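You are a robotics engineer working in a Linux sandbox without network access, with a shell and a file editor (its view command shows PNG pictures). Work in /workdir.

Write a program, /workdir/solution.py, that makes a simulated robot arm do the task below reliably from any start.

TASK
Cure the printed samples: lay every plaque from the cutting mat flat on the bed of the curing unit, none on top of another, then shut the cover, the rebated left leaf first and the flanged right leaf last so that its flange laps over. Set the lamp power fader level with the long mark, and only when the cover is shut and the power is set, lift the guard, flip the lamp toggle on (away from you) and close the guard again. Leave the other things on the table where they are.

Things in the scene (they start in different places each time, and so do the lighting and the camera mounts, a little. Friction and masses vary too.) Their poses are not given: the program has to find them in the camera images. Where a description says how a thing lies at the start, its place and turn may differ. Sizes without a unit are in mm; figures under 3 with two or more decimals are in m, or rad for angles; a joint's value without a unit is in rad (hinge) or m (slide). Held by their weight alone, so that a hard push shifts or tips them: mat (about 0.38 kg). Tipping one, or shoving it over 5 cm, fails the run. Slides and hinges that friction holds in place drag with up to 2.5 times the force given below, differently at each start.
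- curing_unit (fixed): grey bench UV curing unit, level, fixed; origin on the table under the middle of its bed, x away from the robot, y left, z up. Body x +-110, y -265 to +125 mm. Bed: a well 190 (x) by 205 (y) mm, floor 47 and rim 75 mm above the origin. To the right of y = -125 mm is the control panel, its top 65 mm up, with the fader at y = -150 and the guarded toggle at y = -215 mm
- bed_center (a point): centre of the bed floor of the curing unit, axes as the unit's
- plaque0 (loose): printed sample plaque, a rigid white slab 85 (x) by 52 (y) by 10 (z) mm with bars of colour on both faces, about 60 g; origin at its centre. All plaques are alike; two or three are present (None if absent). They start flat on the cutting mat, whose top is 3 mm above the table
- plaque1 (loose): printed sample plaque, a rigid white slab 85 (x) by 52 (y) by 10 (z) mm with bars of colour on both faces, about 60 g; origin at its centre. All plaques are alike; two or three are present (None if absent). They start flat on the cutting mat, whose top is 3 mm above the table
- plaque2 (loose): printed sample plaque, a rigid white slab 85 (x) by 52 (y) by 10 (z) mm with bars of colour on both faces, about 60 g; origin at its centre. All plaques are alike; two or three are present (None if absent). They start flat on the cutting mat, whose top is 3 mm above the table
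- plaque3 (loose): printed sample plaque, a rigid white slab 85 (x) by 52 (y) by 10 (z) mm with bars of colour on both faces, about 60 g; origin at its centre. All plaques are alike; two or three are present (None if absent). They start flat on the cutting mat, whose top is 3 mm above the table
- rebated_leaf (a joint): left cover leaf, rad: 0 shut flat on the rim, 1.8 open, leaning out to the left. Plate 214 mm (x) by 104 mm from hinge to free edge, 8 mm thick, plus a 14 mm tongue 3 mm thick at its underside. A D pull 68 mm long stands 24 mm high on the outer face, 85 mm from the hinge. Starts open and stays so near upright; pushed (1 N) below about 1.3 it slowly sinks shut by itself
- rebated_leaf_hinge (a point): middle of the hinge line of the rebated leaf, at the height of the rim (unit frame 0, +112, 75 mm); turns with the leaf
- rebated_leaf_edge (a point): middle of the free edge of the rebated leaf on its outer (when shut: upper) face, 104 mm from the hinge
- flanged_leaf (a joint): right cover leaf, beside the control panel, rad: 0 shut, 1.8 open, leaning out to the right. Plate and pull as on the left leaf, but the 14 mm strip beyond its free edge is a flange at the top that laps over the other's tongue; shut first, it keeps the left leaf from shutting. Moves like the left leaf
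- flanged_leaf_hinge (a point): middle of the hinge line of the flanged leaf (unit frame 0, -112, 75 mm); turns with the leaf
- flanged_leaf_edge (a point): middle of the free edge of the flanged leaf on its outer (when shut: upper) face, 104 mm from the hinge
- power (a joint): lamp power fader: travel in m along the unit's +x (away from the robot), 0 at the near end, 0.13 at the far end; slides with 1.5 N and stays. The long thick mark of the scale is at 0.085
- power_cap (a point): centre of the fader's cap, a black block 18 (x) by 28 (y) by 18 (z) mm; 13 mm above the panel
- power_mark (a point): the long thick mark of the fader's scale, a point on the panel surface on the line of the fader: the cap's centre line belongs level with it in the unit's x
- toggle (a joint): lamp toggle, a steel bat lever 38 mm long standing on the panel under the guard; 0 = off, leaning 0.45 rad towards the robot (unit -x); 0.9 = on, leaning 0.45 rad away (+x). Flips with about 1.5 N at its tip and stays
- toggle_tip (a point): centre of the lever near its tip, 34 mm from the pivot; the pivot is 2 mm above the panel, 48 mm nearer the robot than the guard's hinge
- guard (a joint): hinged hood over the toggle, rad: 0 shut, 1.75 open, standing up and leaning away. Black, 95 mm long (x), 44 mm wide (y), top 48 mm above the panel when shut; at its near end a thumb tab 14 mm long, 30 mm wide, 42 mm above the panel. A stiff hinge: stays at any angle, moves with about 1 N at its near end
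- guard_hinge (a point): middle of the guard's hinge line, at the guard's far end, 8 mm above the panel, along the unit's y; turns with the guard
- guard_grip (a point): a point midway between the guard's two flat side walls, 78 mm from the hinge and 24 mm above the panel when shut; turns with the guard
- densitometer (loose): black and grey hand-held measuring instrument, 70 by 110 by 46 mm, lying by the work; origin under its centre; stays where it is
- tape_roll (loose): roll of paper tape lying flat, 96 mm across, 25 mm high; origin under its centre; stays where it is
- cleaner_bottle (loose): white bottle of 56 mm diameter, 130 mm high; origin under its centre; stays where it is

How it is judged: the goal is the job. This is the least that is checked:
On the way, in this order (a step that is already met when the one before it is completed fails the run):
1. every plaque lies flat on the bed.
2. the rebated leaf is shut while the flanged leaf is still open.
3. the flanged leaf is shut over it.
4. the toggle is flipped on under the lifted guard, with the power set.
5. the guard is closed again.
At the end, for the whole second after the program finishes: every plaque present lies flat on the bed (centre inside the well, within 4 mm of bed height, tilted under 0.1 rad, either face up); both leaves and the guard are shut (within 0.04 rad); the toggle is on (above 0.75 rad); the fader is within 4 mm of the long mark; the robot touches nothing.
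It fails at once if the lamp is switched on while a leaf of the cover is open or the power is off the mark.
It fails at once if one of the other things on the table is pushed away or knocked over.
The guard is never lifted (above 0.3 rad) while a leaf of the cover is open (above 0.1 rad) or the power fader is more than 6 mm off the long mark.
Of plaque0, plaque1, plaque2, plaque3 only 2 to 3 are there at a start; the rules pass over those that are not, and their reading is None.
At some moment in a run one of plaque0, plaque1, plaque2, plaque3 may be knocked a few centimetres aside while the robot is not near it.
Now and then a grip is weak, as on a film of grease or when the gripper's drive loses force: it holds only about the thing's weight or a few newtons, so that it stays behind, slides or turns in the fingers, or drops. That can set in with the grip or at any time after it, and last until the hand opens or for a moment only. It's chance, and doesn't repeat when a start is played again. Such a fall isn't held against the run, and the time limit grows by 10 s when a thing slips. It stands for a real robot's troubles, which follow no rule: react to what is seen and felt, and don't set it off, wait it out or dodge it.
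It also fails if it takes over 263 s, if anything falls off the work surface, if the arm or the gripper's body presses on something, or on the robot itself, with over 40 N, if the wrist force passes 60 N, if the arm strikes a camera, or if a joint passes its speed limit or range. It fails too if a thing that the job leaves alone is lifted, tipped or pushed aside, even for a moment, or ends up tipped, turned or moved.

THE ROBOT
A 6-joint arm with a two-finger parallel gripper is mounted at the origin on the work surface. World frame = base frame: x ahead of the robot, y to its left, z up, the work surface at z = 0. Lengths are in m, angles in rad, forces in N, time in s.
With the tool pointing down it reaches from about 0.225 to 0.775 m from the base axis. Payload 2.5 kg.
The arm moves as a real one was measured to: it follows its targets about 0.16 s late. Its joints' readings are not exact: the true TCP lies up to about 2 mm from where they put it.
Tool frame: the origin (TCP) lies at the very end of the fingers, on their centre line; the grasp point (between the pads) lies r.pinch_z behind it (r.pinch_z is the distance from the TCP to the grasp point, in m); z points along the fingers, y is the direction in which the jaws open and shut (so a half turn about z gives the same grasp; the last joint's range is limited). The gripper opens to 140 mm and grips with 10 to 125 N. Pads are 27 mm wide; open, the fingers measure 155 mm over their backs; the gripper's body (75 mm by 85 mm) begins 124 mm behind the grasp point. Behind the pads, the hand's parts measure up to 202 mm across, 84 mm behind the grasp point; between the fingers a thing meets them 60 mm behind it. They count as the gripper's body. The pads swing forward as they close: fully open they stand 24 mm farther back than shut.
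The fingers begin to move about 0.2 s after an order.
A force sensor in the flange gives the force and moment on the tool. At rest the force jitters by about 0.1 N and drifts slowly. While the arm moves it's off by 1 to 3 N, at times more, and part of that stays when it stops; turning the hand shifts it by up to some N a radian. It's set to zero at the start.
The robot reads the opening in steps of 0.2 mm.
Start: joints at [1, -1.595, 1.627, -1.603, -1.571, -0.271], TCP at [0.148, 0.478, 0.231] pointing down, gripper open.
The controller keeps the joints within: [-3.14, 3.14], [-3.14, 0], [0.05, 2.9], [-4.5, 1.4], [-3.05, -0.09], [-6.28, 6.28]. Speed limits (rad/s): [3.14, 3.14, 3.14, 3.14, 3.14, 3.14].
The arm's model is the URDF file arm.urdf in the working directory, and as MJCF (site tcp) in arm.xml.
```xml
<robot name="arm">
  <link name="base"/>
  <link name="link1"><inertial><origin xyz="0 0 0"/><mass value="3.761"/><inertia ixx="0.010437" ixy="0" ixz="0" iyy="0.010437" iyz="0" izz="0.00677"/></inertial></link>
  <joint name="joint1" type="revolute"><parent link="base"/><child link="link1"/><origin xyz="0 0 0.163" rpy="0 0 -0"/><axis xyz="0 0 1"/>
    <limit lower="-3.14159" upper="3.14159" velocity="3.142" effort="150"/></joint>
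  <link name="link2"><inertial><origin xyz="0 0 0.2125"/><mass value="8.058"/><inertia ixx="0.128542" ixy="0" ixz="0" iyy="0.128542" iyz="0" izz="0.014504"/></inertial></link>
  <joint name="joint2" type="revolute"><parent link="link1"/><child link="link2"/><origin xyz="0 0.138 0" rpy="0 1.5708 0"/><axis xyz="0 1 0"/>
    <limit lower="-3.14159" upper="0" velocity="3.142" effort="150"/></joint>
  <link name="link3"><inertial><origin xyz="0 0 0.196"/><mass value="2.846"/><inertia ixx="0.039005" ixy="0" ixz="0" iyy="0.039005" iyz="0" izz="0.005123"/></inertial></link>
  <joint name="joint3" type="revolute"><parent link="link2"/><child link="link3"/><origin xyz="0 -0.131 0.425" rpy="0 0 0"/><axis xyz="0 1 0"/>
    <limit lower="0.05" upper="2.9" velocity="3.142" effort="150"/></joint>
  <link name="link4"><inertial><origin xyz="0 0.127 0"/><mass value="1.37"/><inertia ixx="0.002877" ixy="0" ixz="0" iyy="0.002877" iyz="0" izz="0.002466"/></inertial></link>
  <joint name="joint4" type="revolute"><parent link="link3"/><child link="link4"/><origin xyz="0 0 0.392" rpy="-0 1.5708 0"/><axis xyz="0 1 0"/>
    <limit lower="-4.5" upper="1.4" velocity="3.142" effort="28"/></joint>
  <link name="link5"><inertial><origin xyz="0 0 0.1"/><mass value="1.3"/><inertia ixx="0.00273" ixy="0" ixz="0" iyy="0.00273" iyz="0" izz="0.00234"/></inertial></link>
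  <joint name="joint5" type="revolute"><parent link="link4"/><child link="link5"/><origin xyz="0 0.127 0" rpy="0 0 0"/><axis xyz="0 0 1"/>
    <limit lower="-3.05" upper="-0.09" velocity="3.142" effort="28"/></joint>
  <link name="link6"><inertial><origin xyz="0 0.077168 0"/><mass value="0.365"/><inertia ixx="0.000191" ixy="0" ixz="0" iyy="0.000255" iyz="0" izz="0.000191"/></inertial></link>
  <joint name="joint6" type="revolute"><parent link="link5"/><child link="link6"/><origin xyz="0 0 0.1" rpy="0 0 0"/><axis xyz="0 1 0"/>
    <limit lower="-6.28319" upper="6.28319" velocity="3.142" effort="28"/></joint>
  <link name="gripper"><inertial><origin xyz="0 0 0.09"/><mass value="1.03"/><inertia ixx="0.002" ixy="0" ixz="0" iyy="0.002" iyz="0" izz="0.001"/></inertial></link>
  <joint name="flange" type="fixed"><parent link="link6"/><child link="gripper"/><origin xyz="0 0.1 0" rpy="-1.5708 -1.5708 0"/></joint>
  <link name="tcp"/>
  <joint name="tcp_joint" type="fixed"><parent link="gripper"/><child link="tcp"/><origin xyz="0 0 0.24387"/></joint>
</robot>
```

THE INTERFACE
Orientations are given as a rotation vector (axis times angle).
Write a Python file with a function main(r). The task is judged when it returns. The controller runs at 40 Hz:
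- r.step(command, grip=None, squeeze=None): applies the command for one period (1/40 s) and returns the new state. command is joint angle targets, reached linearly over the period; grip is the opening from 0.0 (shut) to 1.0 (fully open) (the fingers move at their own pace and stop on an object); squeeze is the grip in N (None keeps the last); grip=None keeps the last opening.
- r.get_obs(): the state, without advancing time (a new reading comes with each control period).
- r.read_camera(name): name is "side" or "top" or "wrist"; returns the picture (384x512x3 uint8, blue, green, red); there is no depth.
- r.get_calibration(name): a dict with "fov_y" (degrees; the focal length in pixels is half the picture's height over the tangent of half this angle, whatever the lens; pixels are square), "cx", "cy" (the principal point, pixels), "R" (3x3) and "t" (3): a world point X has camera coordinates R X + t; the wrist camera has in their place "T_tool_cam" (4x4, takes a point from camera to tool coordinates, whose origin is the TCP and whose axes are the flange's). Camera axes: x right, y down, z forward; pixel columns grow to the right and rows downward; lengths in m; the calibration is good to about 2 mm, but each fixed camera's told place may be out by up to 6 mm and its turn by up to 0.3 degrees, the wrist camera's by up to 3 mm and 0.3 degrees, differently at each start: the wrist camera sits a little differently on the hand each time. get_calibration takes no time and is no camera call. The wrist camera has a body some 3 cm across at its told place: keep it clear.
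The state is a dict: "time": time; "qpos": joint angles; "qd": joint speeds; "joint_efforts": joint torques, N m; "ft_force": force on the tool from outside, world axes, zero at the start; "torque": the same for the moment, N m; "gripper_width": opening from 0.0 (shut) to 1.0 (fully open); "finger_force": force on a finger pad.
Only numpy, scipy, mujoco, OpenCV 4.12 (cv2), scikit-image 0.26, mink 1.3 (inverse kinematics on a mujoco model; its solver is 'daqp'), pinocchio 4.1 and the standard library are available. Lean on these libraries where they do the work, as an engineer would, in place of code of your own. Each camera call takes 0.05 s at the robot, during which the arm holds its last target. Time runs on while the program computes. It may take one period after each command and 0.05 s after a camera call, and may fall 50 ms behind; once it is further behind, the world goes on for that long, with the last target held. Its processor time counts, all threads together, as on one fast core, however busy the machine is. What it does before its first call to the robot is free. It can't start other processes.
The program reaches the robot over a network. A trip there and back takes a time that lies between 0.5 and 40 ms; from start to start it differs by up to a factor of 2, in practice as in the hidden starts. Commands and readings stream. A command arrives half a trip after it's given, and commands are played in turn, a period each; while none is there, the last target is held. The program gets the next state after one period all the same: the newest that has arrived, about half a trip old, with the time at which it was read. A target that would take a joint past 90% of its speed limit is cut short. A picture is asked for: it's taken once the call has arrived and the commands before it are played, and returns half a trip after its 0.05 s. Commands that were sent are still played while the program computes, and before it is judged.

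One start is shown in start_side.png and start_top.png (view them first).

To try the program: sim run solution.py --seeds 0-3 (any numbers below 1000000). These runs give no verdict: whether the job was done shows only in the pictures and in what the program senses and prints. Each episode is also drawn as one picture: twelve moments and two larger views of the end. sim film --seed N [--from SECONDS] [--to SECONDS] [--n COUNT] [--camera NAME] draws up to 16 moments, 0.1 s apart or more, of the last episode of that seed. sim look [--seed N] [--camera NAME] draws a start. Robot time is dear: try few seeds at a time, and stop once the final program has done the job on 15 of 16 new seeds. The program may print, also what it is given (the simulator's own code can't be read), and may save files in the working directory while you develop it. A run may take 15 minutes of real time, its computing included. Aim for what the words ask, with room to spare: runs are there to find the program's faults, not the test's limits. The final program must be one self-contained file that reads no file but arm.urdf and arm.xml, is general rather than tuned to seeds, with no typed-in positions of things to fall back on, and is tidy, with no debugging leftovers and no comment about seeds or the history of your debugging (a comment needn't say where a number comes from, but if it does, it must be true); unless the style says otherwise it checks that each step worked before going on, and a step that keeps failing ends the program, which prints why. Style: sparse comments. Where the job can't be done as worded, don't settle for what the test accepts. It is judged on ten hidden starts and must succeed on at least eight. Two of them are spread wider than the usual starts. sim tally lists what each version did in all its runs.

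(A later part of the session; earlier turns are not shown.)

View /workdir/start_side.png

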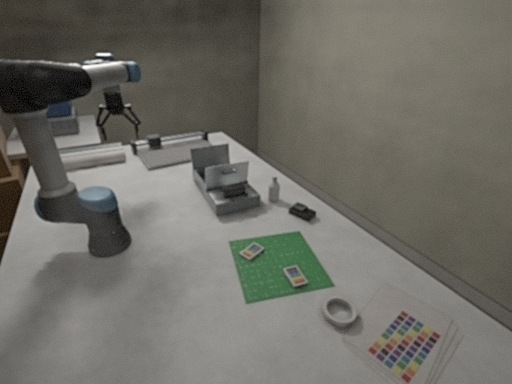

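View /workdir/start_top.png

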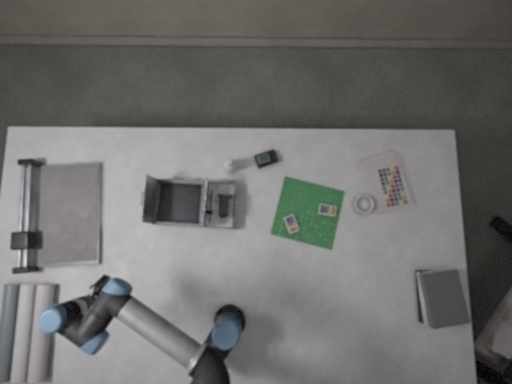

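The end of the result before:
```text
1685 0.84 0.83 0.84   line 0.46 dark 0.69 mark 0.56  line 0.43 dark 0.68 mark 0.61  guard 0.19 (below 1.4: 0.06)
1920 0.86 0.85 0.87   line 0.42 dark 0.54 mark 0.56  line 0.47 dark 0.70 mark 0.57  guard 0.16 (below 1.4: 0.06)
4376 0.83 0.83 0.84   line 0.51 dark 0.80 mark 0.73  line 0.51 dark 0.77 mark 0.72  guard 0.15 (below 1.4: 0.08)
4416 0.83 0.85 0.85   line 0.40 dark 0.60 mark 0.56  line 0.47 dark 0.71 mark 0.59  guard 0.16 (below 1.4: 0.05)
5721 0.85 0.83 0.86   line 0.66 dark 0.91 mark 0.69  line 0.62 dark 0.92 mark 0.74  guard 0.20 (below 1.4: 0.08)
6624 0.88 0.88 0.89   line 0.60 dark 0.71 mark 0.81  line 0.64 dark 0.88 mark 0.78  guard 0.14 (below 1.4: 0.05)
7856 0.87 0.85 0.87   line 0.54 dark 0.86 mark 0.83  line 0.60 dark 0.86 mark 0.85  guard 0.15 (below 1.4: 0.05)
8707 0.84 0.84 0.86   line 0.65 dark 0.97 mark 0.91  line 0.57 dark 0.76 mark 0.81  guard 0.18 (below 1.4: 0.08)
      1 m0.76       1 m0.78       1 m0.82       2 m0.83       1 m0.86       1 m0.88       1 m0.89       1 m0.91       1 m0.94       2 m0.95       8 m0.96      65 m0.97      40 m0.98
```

```bash
cd /workdir; md5sum solution.py; sim run solution.py --seeds 2000-2007 | tee o2.txt
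```

```text
38b3981e519dc6e4844bc2846f02a2f5  solution.py
seed 2000: ran (126.39 s, 1.06 s of it while the program computed)
  peaks (forces smoothed over 0.04 s; joint_speed as a share of its limit): {'wrist_N': 15.31, 'joint_speed': 0.49}
  printed:
    2 plaques lie flat on the bed.
    The fader is 0.4 mm from the long mark.
    The guard stands at 1.65 rad.
    Done: the cover and the guard are shut and the lamp is on.
seed 2001: ran (138.0 s, 1.07 s of it while the program computed)
  peaks (forces smoothed over 0.04 s; joint_speed as a share of its limit): {'wrist_N': 17.7, 'joint_speed': 0.44}
  printed:
    A plaque slipped from the fingers.
    2 plaques lie flat on the bed.
    The fader is 0.5 mm from the long mark.
    The guard stands at 1.58 rad.
    Done: the cover and the guard are shut and the lamp is on.
seed 2002: ran (124.63 s, 1.02 s of it while the program computed)
  peaks (forces smoothed over 0.04 s; joint_speed as a share of its limit): {'wrist_N': 16.21, 'joint_speed': 0.5}
  printed:
    2 plaques lie flat on the bed.
    The fader is 0.6 mm from the long mark.
    The guard stands at 1.65 rad.
    Done: the cover and the guard are shut and the lamp is on.
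seed 2003: ran (138.92 s, 1.5 s of it while the program computed)
  peaks (forces smoothed over 0.04 s; joint_speed as a share of its limit): {'wrist_N': 22.27, 'joint_speed': 0.45}
  printed:
    3 plaques lie flat on the bed.
    The fader is 0.5 mm from the long mark.
    The guard stands at 1.65 rad.
    Done: the cover and the guard are shut and the lamp is on.
seed 2004: ran (126.31 s, 1.02 s of it while the program computed)
  peaks (forces smoothed over 0.04 s; joint_speed as a share of its limit): {'wrist_N': 15.02, 'joint_speed': 0.44}
  printed:
    2 plaques lie flat on the bed.
    The fader is 0.6 mm from the long mark.
    The guard stands at 1.55 rad.
    Done: the cover and the guard are shut and the lamp is on.
seed 2005: ran (134.58 s, 1.4 s of it while the program computed)
  peaks (forces smoothed over 0.04 s; joint_speed as a share of its limit): {'wrist_N': 16.69, 'joint_speed': 0.47}
  printed:
    3 plaques lie flat on the bed.
    The fader is 0.2 mm from the long mark.
    The guard stands at 1.65 rad.
    Done: the cover and the guard are shut and the lamp is on.
seed 2006: ran (125.83 s, 1.03 s of it while the program computed)
  peaks (forces smoothed over 0.04 s; joint_speed as a share of its limit): {'wrist_N': 16.22, 'joint_speed': 0.48}
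  printed:
    2 plaques lie flat on the bed.
    The fader is 0.5 mm from the long mark.
    The guard stands at 1.65 rad.
    Done: the cover and the guard are shut and the lamp is on.
seed 2007: ran (128.95 s, 1.04 s of it while the program computed)
  peaks (forces smoothed over 0.04 s; joint_speed as a share of its limit): {'wrist_N': 16.39, 'joint_speed': 0.45}
  printed:
    2 plaques lie flat on the bed.
    The fader is 0.5 mm from the long mark.
    The guard stands at 1.65 rad.
    Done: the cover and the guard are shut and the lamp is on.
seed 2000 drawn, picture: /workdir/pics/film_37_2000.png
seed 2001 drawn, picture: /workdir/pics/film_37_2001.png
seed 2002 drawn, picture: /workdir/pics/film_37_2002.png
seed 2003 drawn, picture: /workdir/pics/film_37_2003.png
seed 2004 drawn, picture: /workdir/pics/film_37_2004.png
seed 2005 drawn, picture: /workdir/pics/film_37_2005.png
seed 2006 drawn, picture: /workdir/pics/film_37_2006.png
seed 2007 drawn, picture: /workdir/pics/film_37_2007.png
8 run
```

```bash
cd /workdir; sim run solution.py --seeds 2008-2015 | tee o3.txt
```

```text
seed 2008: ran (127.48 s, 0.89 s of it while the program computed)
  peaks (forces smoothed over 0.04 s; joint_speed as a share of its limit): {'wrist_N': 16.24, 'joint_speed': 0.47}
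  printed:
    2 plaques lie flat on the bed.
    The fader is 0.5 mm from the long mark.
    The guard stands at 1.65 rad.
    Done: the cover and the guard are shut and the lamp is on.
seed 2009: ran (150.17 s, 2.09 s of it while the program computed)
  peaks (forces smoothed over 0.04 s; joint_speed as a share of its limit): {'wrist_N': 16.43, 'joint_speed': 0.45}
  printed:
    A plaque lies badly on the bed.
    3 plaques lie flat on the bed.
    The fader is 0.5 mm from the long mark.
    The guard stands at 1.58 rad.
    Done: the cover and the guard are shut and the lamp is on.
seed 2010: ran (134.92 s, 1.51 s of it while the program computed)
  peaks (forces smoothed over 0.04 s; joint_speed as a share of its limit): {'wrist_N': 16.21, 'joint_speed': 0.48}
  printed:
    3 plaques lie flat on the bed.
    The fader is 0.5 mm from the long mark.
    The guard stands at 1.65 rad.
    Done: the cover and the guard are shut and the lamp is on.
seed 2011: ran (124.67 s, 0.89 s of it while the program computed)
  peaks (forces smoothed over 0.04 s; joint_speed as a share of its limit): {'wrist_N': 17.06, 'joint_speed': 0.47}
  printed:
    2 plaques lie flat on the bed.
    The fader is 0.4 mm from the long mark.
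    The guard stands at 1.55 rad.
    Done: the cover and the guard are shut and the lamp is on.
seed 2012: ran (128.43 s, 1.37 s of it while the program computed)
  peaks (forces smoothed over 0.04 s; joint_speed as a share of its limit): {'wrist_N': 17.31, 'joint_speed': 0.45}
  printed:
    2 plaques lie flat on the bed.
    The fader is 0.8 mm from the long mark.
    The guard stands at 1.65 rad.
    Done: the cover and the guard are shut and the lamp is on.
seed 2013: ran (151.26 s, 1.72 s of it while the program computed)
  peaks (forces smoothed over 0.04 s; joint_speed as a share of its limit): {'wrist_N': 15.48, 'joint_speed': 0.45}
  printed:
    A plaque slipped from the fingers.
    3 plaques lie flat on the bed.
    The fader is 0.4 mm from the long mark.
    The guard stands at 1.65 rad.
    Done: the cover and the guard are shut and the lamp is on.
seed 2014: ran (135.21 s, 1.36 s of it while the program computed)
  peaks (forces smoothed over 0.04 s; joint_speed as a share of its limit): {'wrist_N': 16.37, 'joint_speed': 0.45}
  printed:
    3 plaques lie flat on the bed.
    The fader is 0.6 mm from the long mark.
    The guard stands at 1.65 rad.
    Done: the cover and the guard are shut and the lamp is on.
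seed 2015: ran (124.8 s, 1.0 s of it while the program computed)
  peaks (forces smoothed over 0.04 s; joint_speed as a share of its limit): {'wrist_N': 17.52, 'joint_speed': 0.48}
  printed:
    2 plaques lie flat on the bed.
    The fader is 0.7 mm from the long mark.
    The guard stands at 1.58 rad.
    Done: the cover and the guard are shut and the lamp is on.
seed 2008 drawn, picture: /workdir/pics/film_45_2008.png
seed 2009 drawn, picture: /workdir/pics/film_45_2009.png
seed 2010 drawn, picture: /workdir/pics/film_45_2010.png
seed 2011 drawn, picture: /workdir/pics/film_45_2011.png
seed 2012 drawn, picture: /workdir/pics/film_45_2012.png
seed 2013 drawn, picture: /workdir/pics/film_45_2013.png
seed 2014 drawn, picture: /workdir/pics/film_45_2014.png
seed 2015 drawn, picture: /workdir/pics/film_45_2015.png
8 run
```

```bash
cd /workdir; cat > dev/v.py <<'E'
import re,subprocess,cv2,numpy as np
T={int(a):float(b) for a,b in re.findall(r'seed (\d+): ran \(([\d.]+)',open('o2.txt').read()+open('o3.txt').read())}
def film(s,t,cam):
    o=subprocess.run(f'sim film --seed {s} --from {t:.1f} --to {t+.1:.1f} --n 1 --camera {cam}',shell=True,capture_output=True,text=True); im=cv2.imread(o.stdout.split('picture: ')[1].strip()); return im
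rows=[]
for s,t in T.items():
    f=[film(s,0,'top'),film(s,t-.3,'top'),film(s,t-57.5,'wrist'),film(s,t-10.6,'wrist')]
    if s==2000: print([x.shape for x in f])
    f=[x[:,:int(round(x.shape[0]*4/3))] for x in f]; f=[cv2.resize(x,(512,384)) for x in f]
    r=np.hstack([f[0][110:300,130:420],f[1][110:300,130:420],cv2.resize(f[2][:285,60:420],(240,190)),f[3][:190,130:320]]).copy(); cv2.putText(r,str(s),(3,185),0,.6,(0,255,255),2); rows.append(r)
cv2.imwrite('m.png',np.vstack([np.hstack(rows[i:i+2]) for i in range(0,16,2)]))
E
python3 dev/v.py; sim tally solution.py | tail -25
```

View /workdir/m.png

```text
[(450, 1200, 3), (450, 1200, 3), (450, 1200, 3), (450, 1200, 3)]
version 1, dev/e0.py: 1 runs, on seeds 0; peak wrist force 0 N, highest fall 0 mm, largest shift of a thing to be left alone 0 mm
version 2, dev/e1.py: 1 runs, on seeds 0; peak wrist force 2 N, highest fall 0 mm, largest shift of a thing to be left alone 0 mm
version 3, dev/traced.py: 1 runs, on seeds 0; peak wrist force 16 N, highest fall 0 mm, largest shift of a thing to be left alone 0 mm
version 4, dev/traced.py: 2 runs, on seeds 1-2; peak wrist force 14 N, highest fall 0 mm, largest shift of a thing to be left alone 0 mm
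version 5, dev/traced.py: 4 runs, on seeds 2,14,29,42; peak wrist force 16 N, highest fall 1 mm, largest shift of a thing to be left alone 0 mm
version 6, dev/traced.py: 4 runs, on seeds 0-2,14; peak wrist force 18 N, highest fall 48 mm, largest shift of a thing to be left alone 0 mm
version 7, dev/traced.py: 2 runs, on seeds 2,14; peak wrist force 25 N, highest fall 46 mm, largest shift of a thing to be left alone 0 mm
version 8, dev/traced.py: 2 runs, on seeds 2,14; peak wrist force 24 N, highest fall 56 mm, largest shift of a thing to be left alone 0 mm
version 9, dev/traced.py: 2 runs, on seeds 2,14; peak wrist force 24 N, highest fall 56 mm, largest shift of a thing to be left alone 0 mm
version 10, dev/traced.py: 2 runs, on seeds 2,14; peak wrist force 24 N, highest fall 104 mm, largest shift of a thing to be left alone 0 mm
version 11, dev/traced.py: 8 runs, on seeds 100-107; peak wrist force 17 N, highest fall 16 mm, largest shift of a thing to be left alone 0 mm
version 12, solution.py as it stands: 16 runs, on seeds 2000-2015; peak wrist force 22 N, highest fall 8 mm, largest shift of a thing to be left alone 0 mm
```

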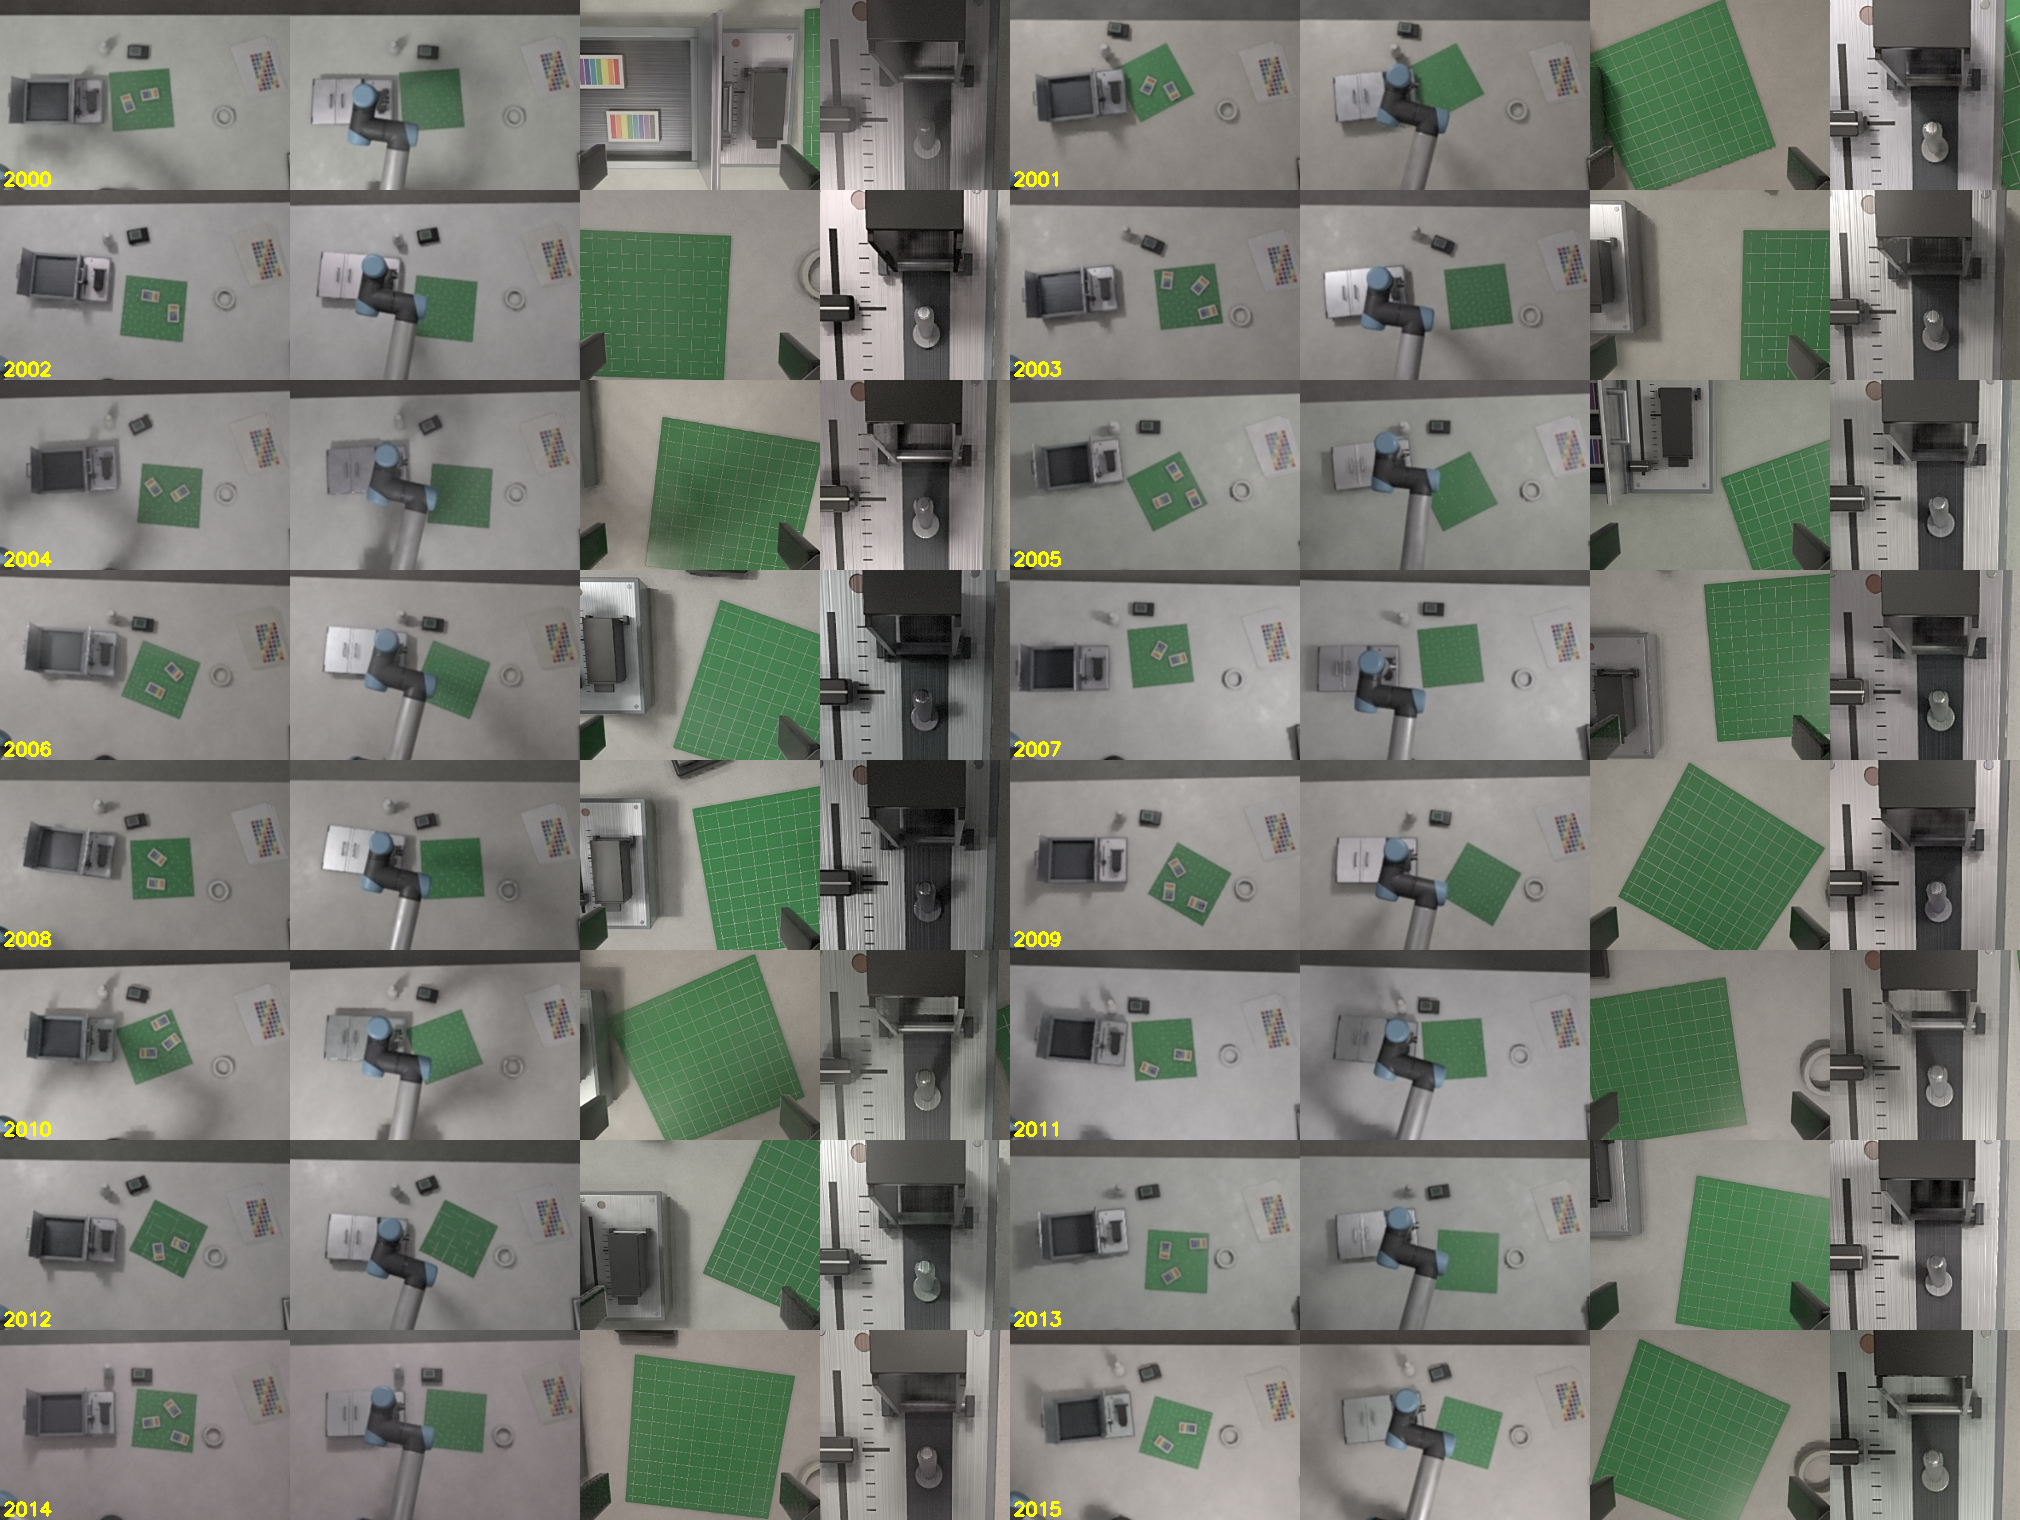

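```bash
cd /workdir; python3 - <<'E'
exec(open('dev/v.py').read().split('rows=[]')[0])
ims=[]
for s,t,dt in [(s,t,54.6) for s,t in T.items()]+[(2009,0,-x) for x in (31,53,74,78)]:
    im=cv2.resize(film(s,t-dt,'wrist')[:,:600],(400,300)); cv2.putText(im,str(s),(3,290),0,.7,(0,255,255),2); ims.append(im)
cv2.imwrite('m.png',np.vstack([np.hstack(ims[i:i+5]) for i in range(0,20,5)]))
E
md5sum solution.py; grep -nE 'DEBUG|seed|open\(' solution.py; python3 -m pyflakes solution.py 2>&1 | head -5; wc -l solution.py
```

View /workdir/m.png

```text
38b3981e519dc6e4844bc2846f02a2f5  solution.py
945 solution.py
```

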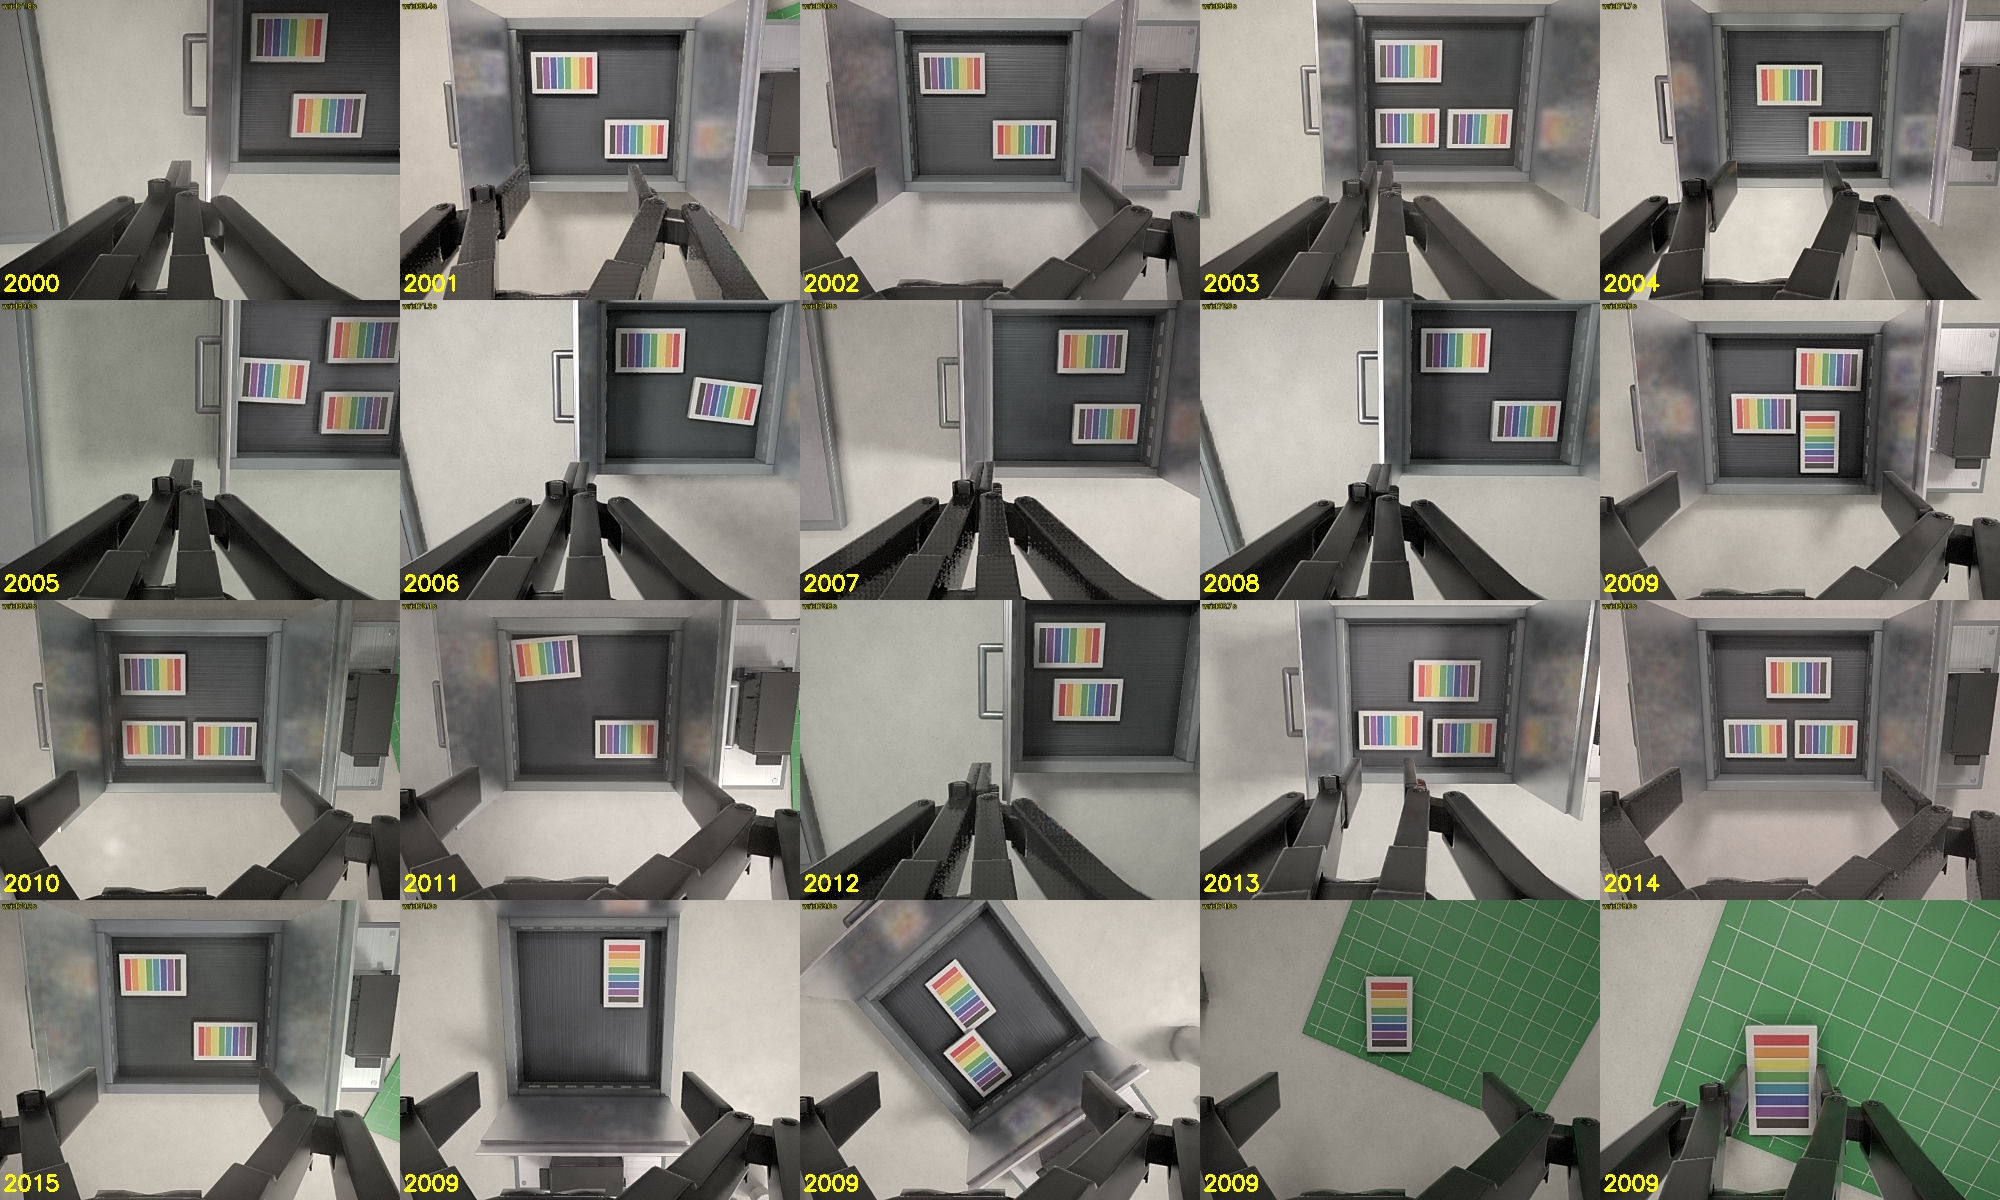

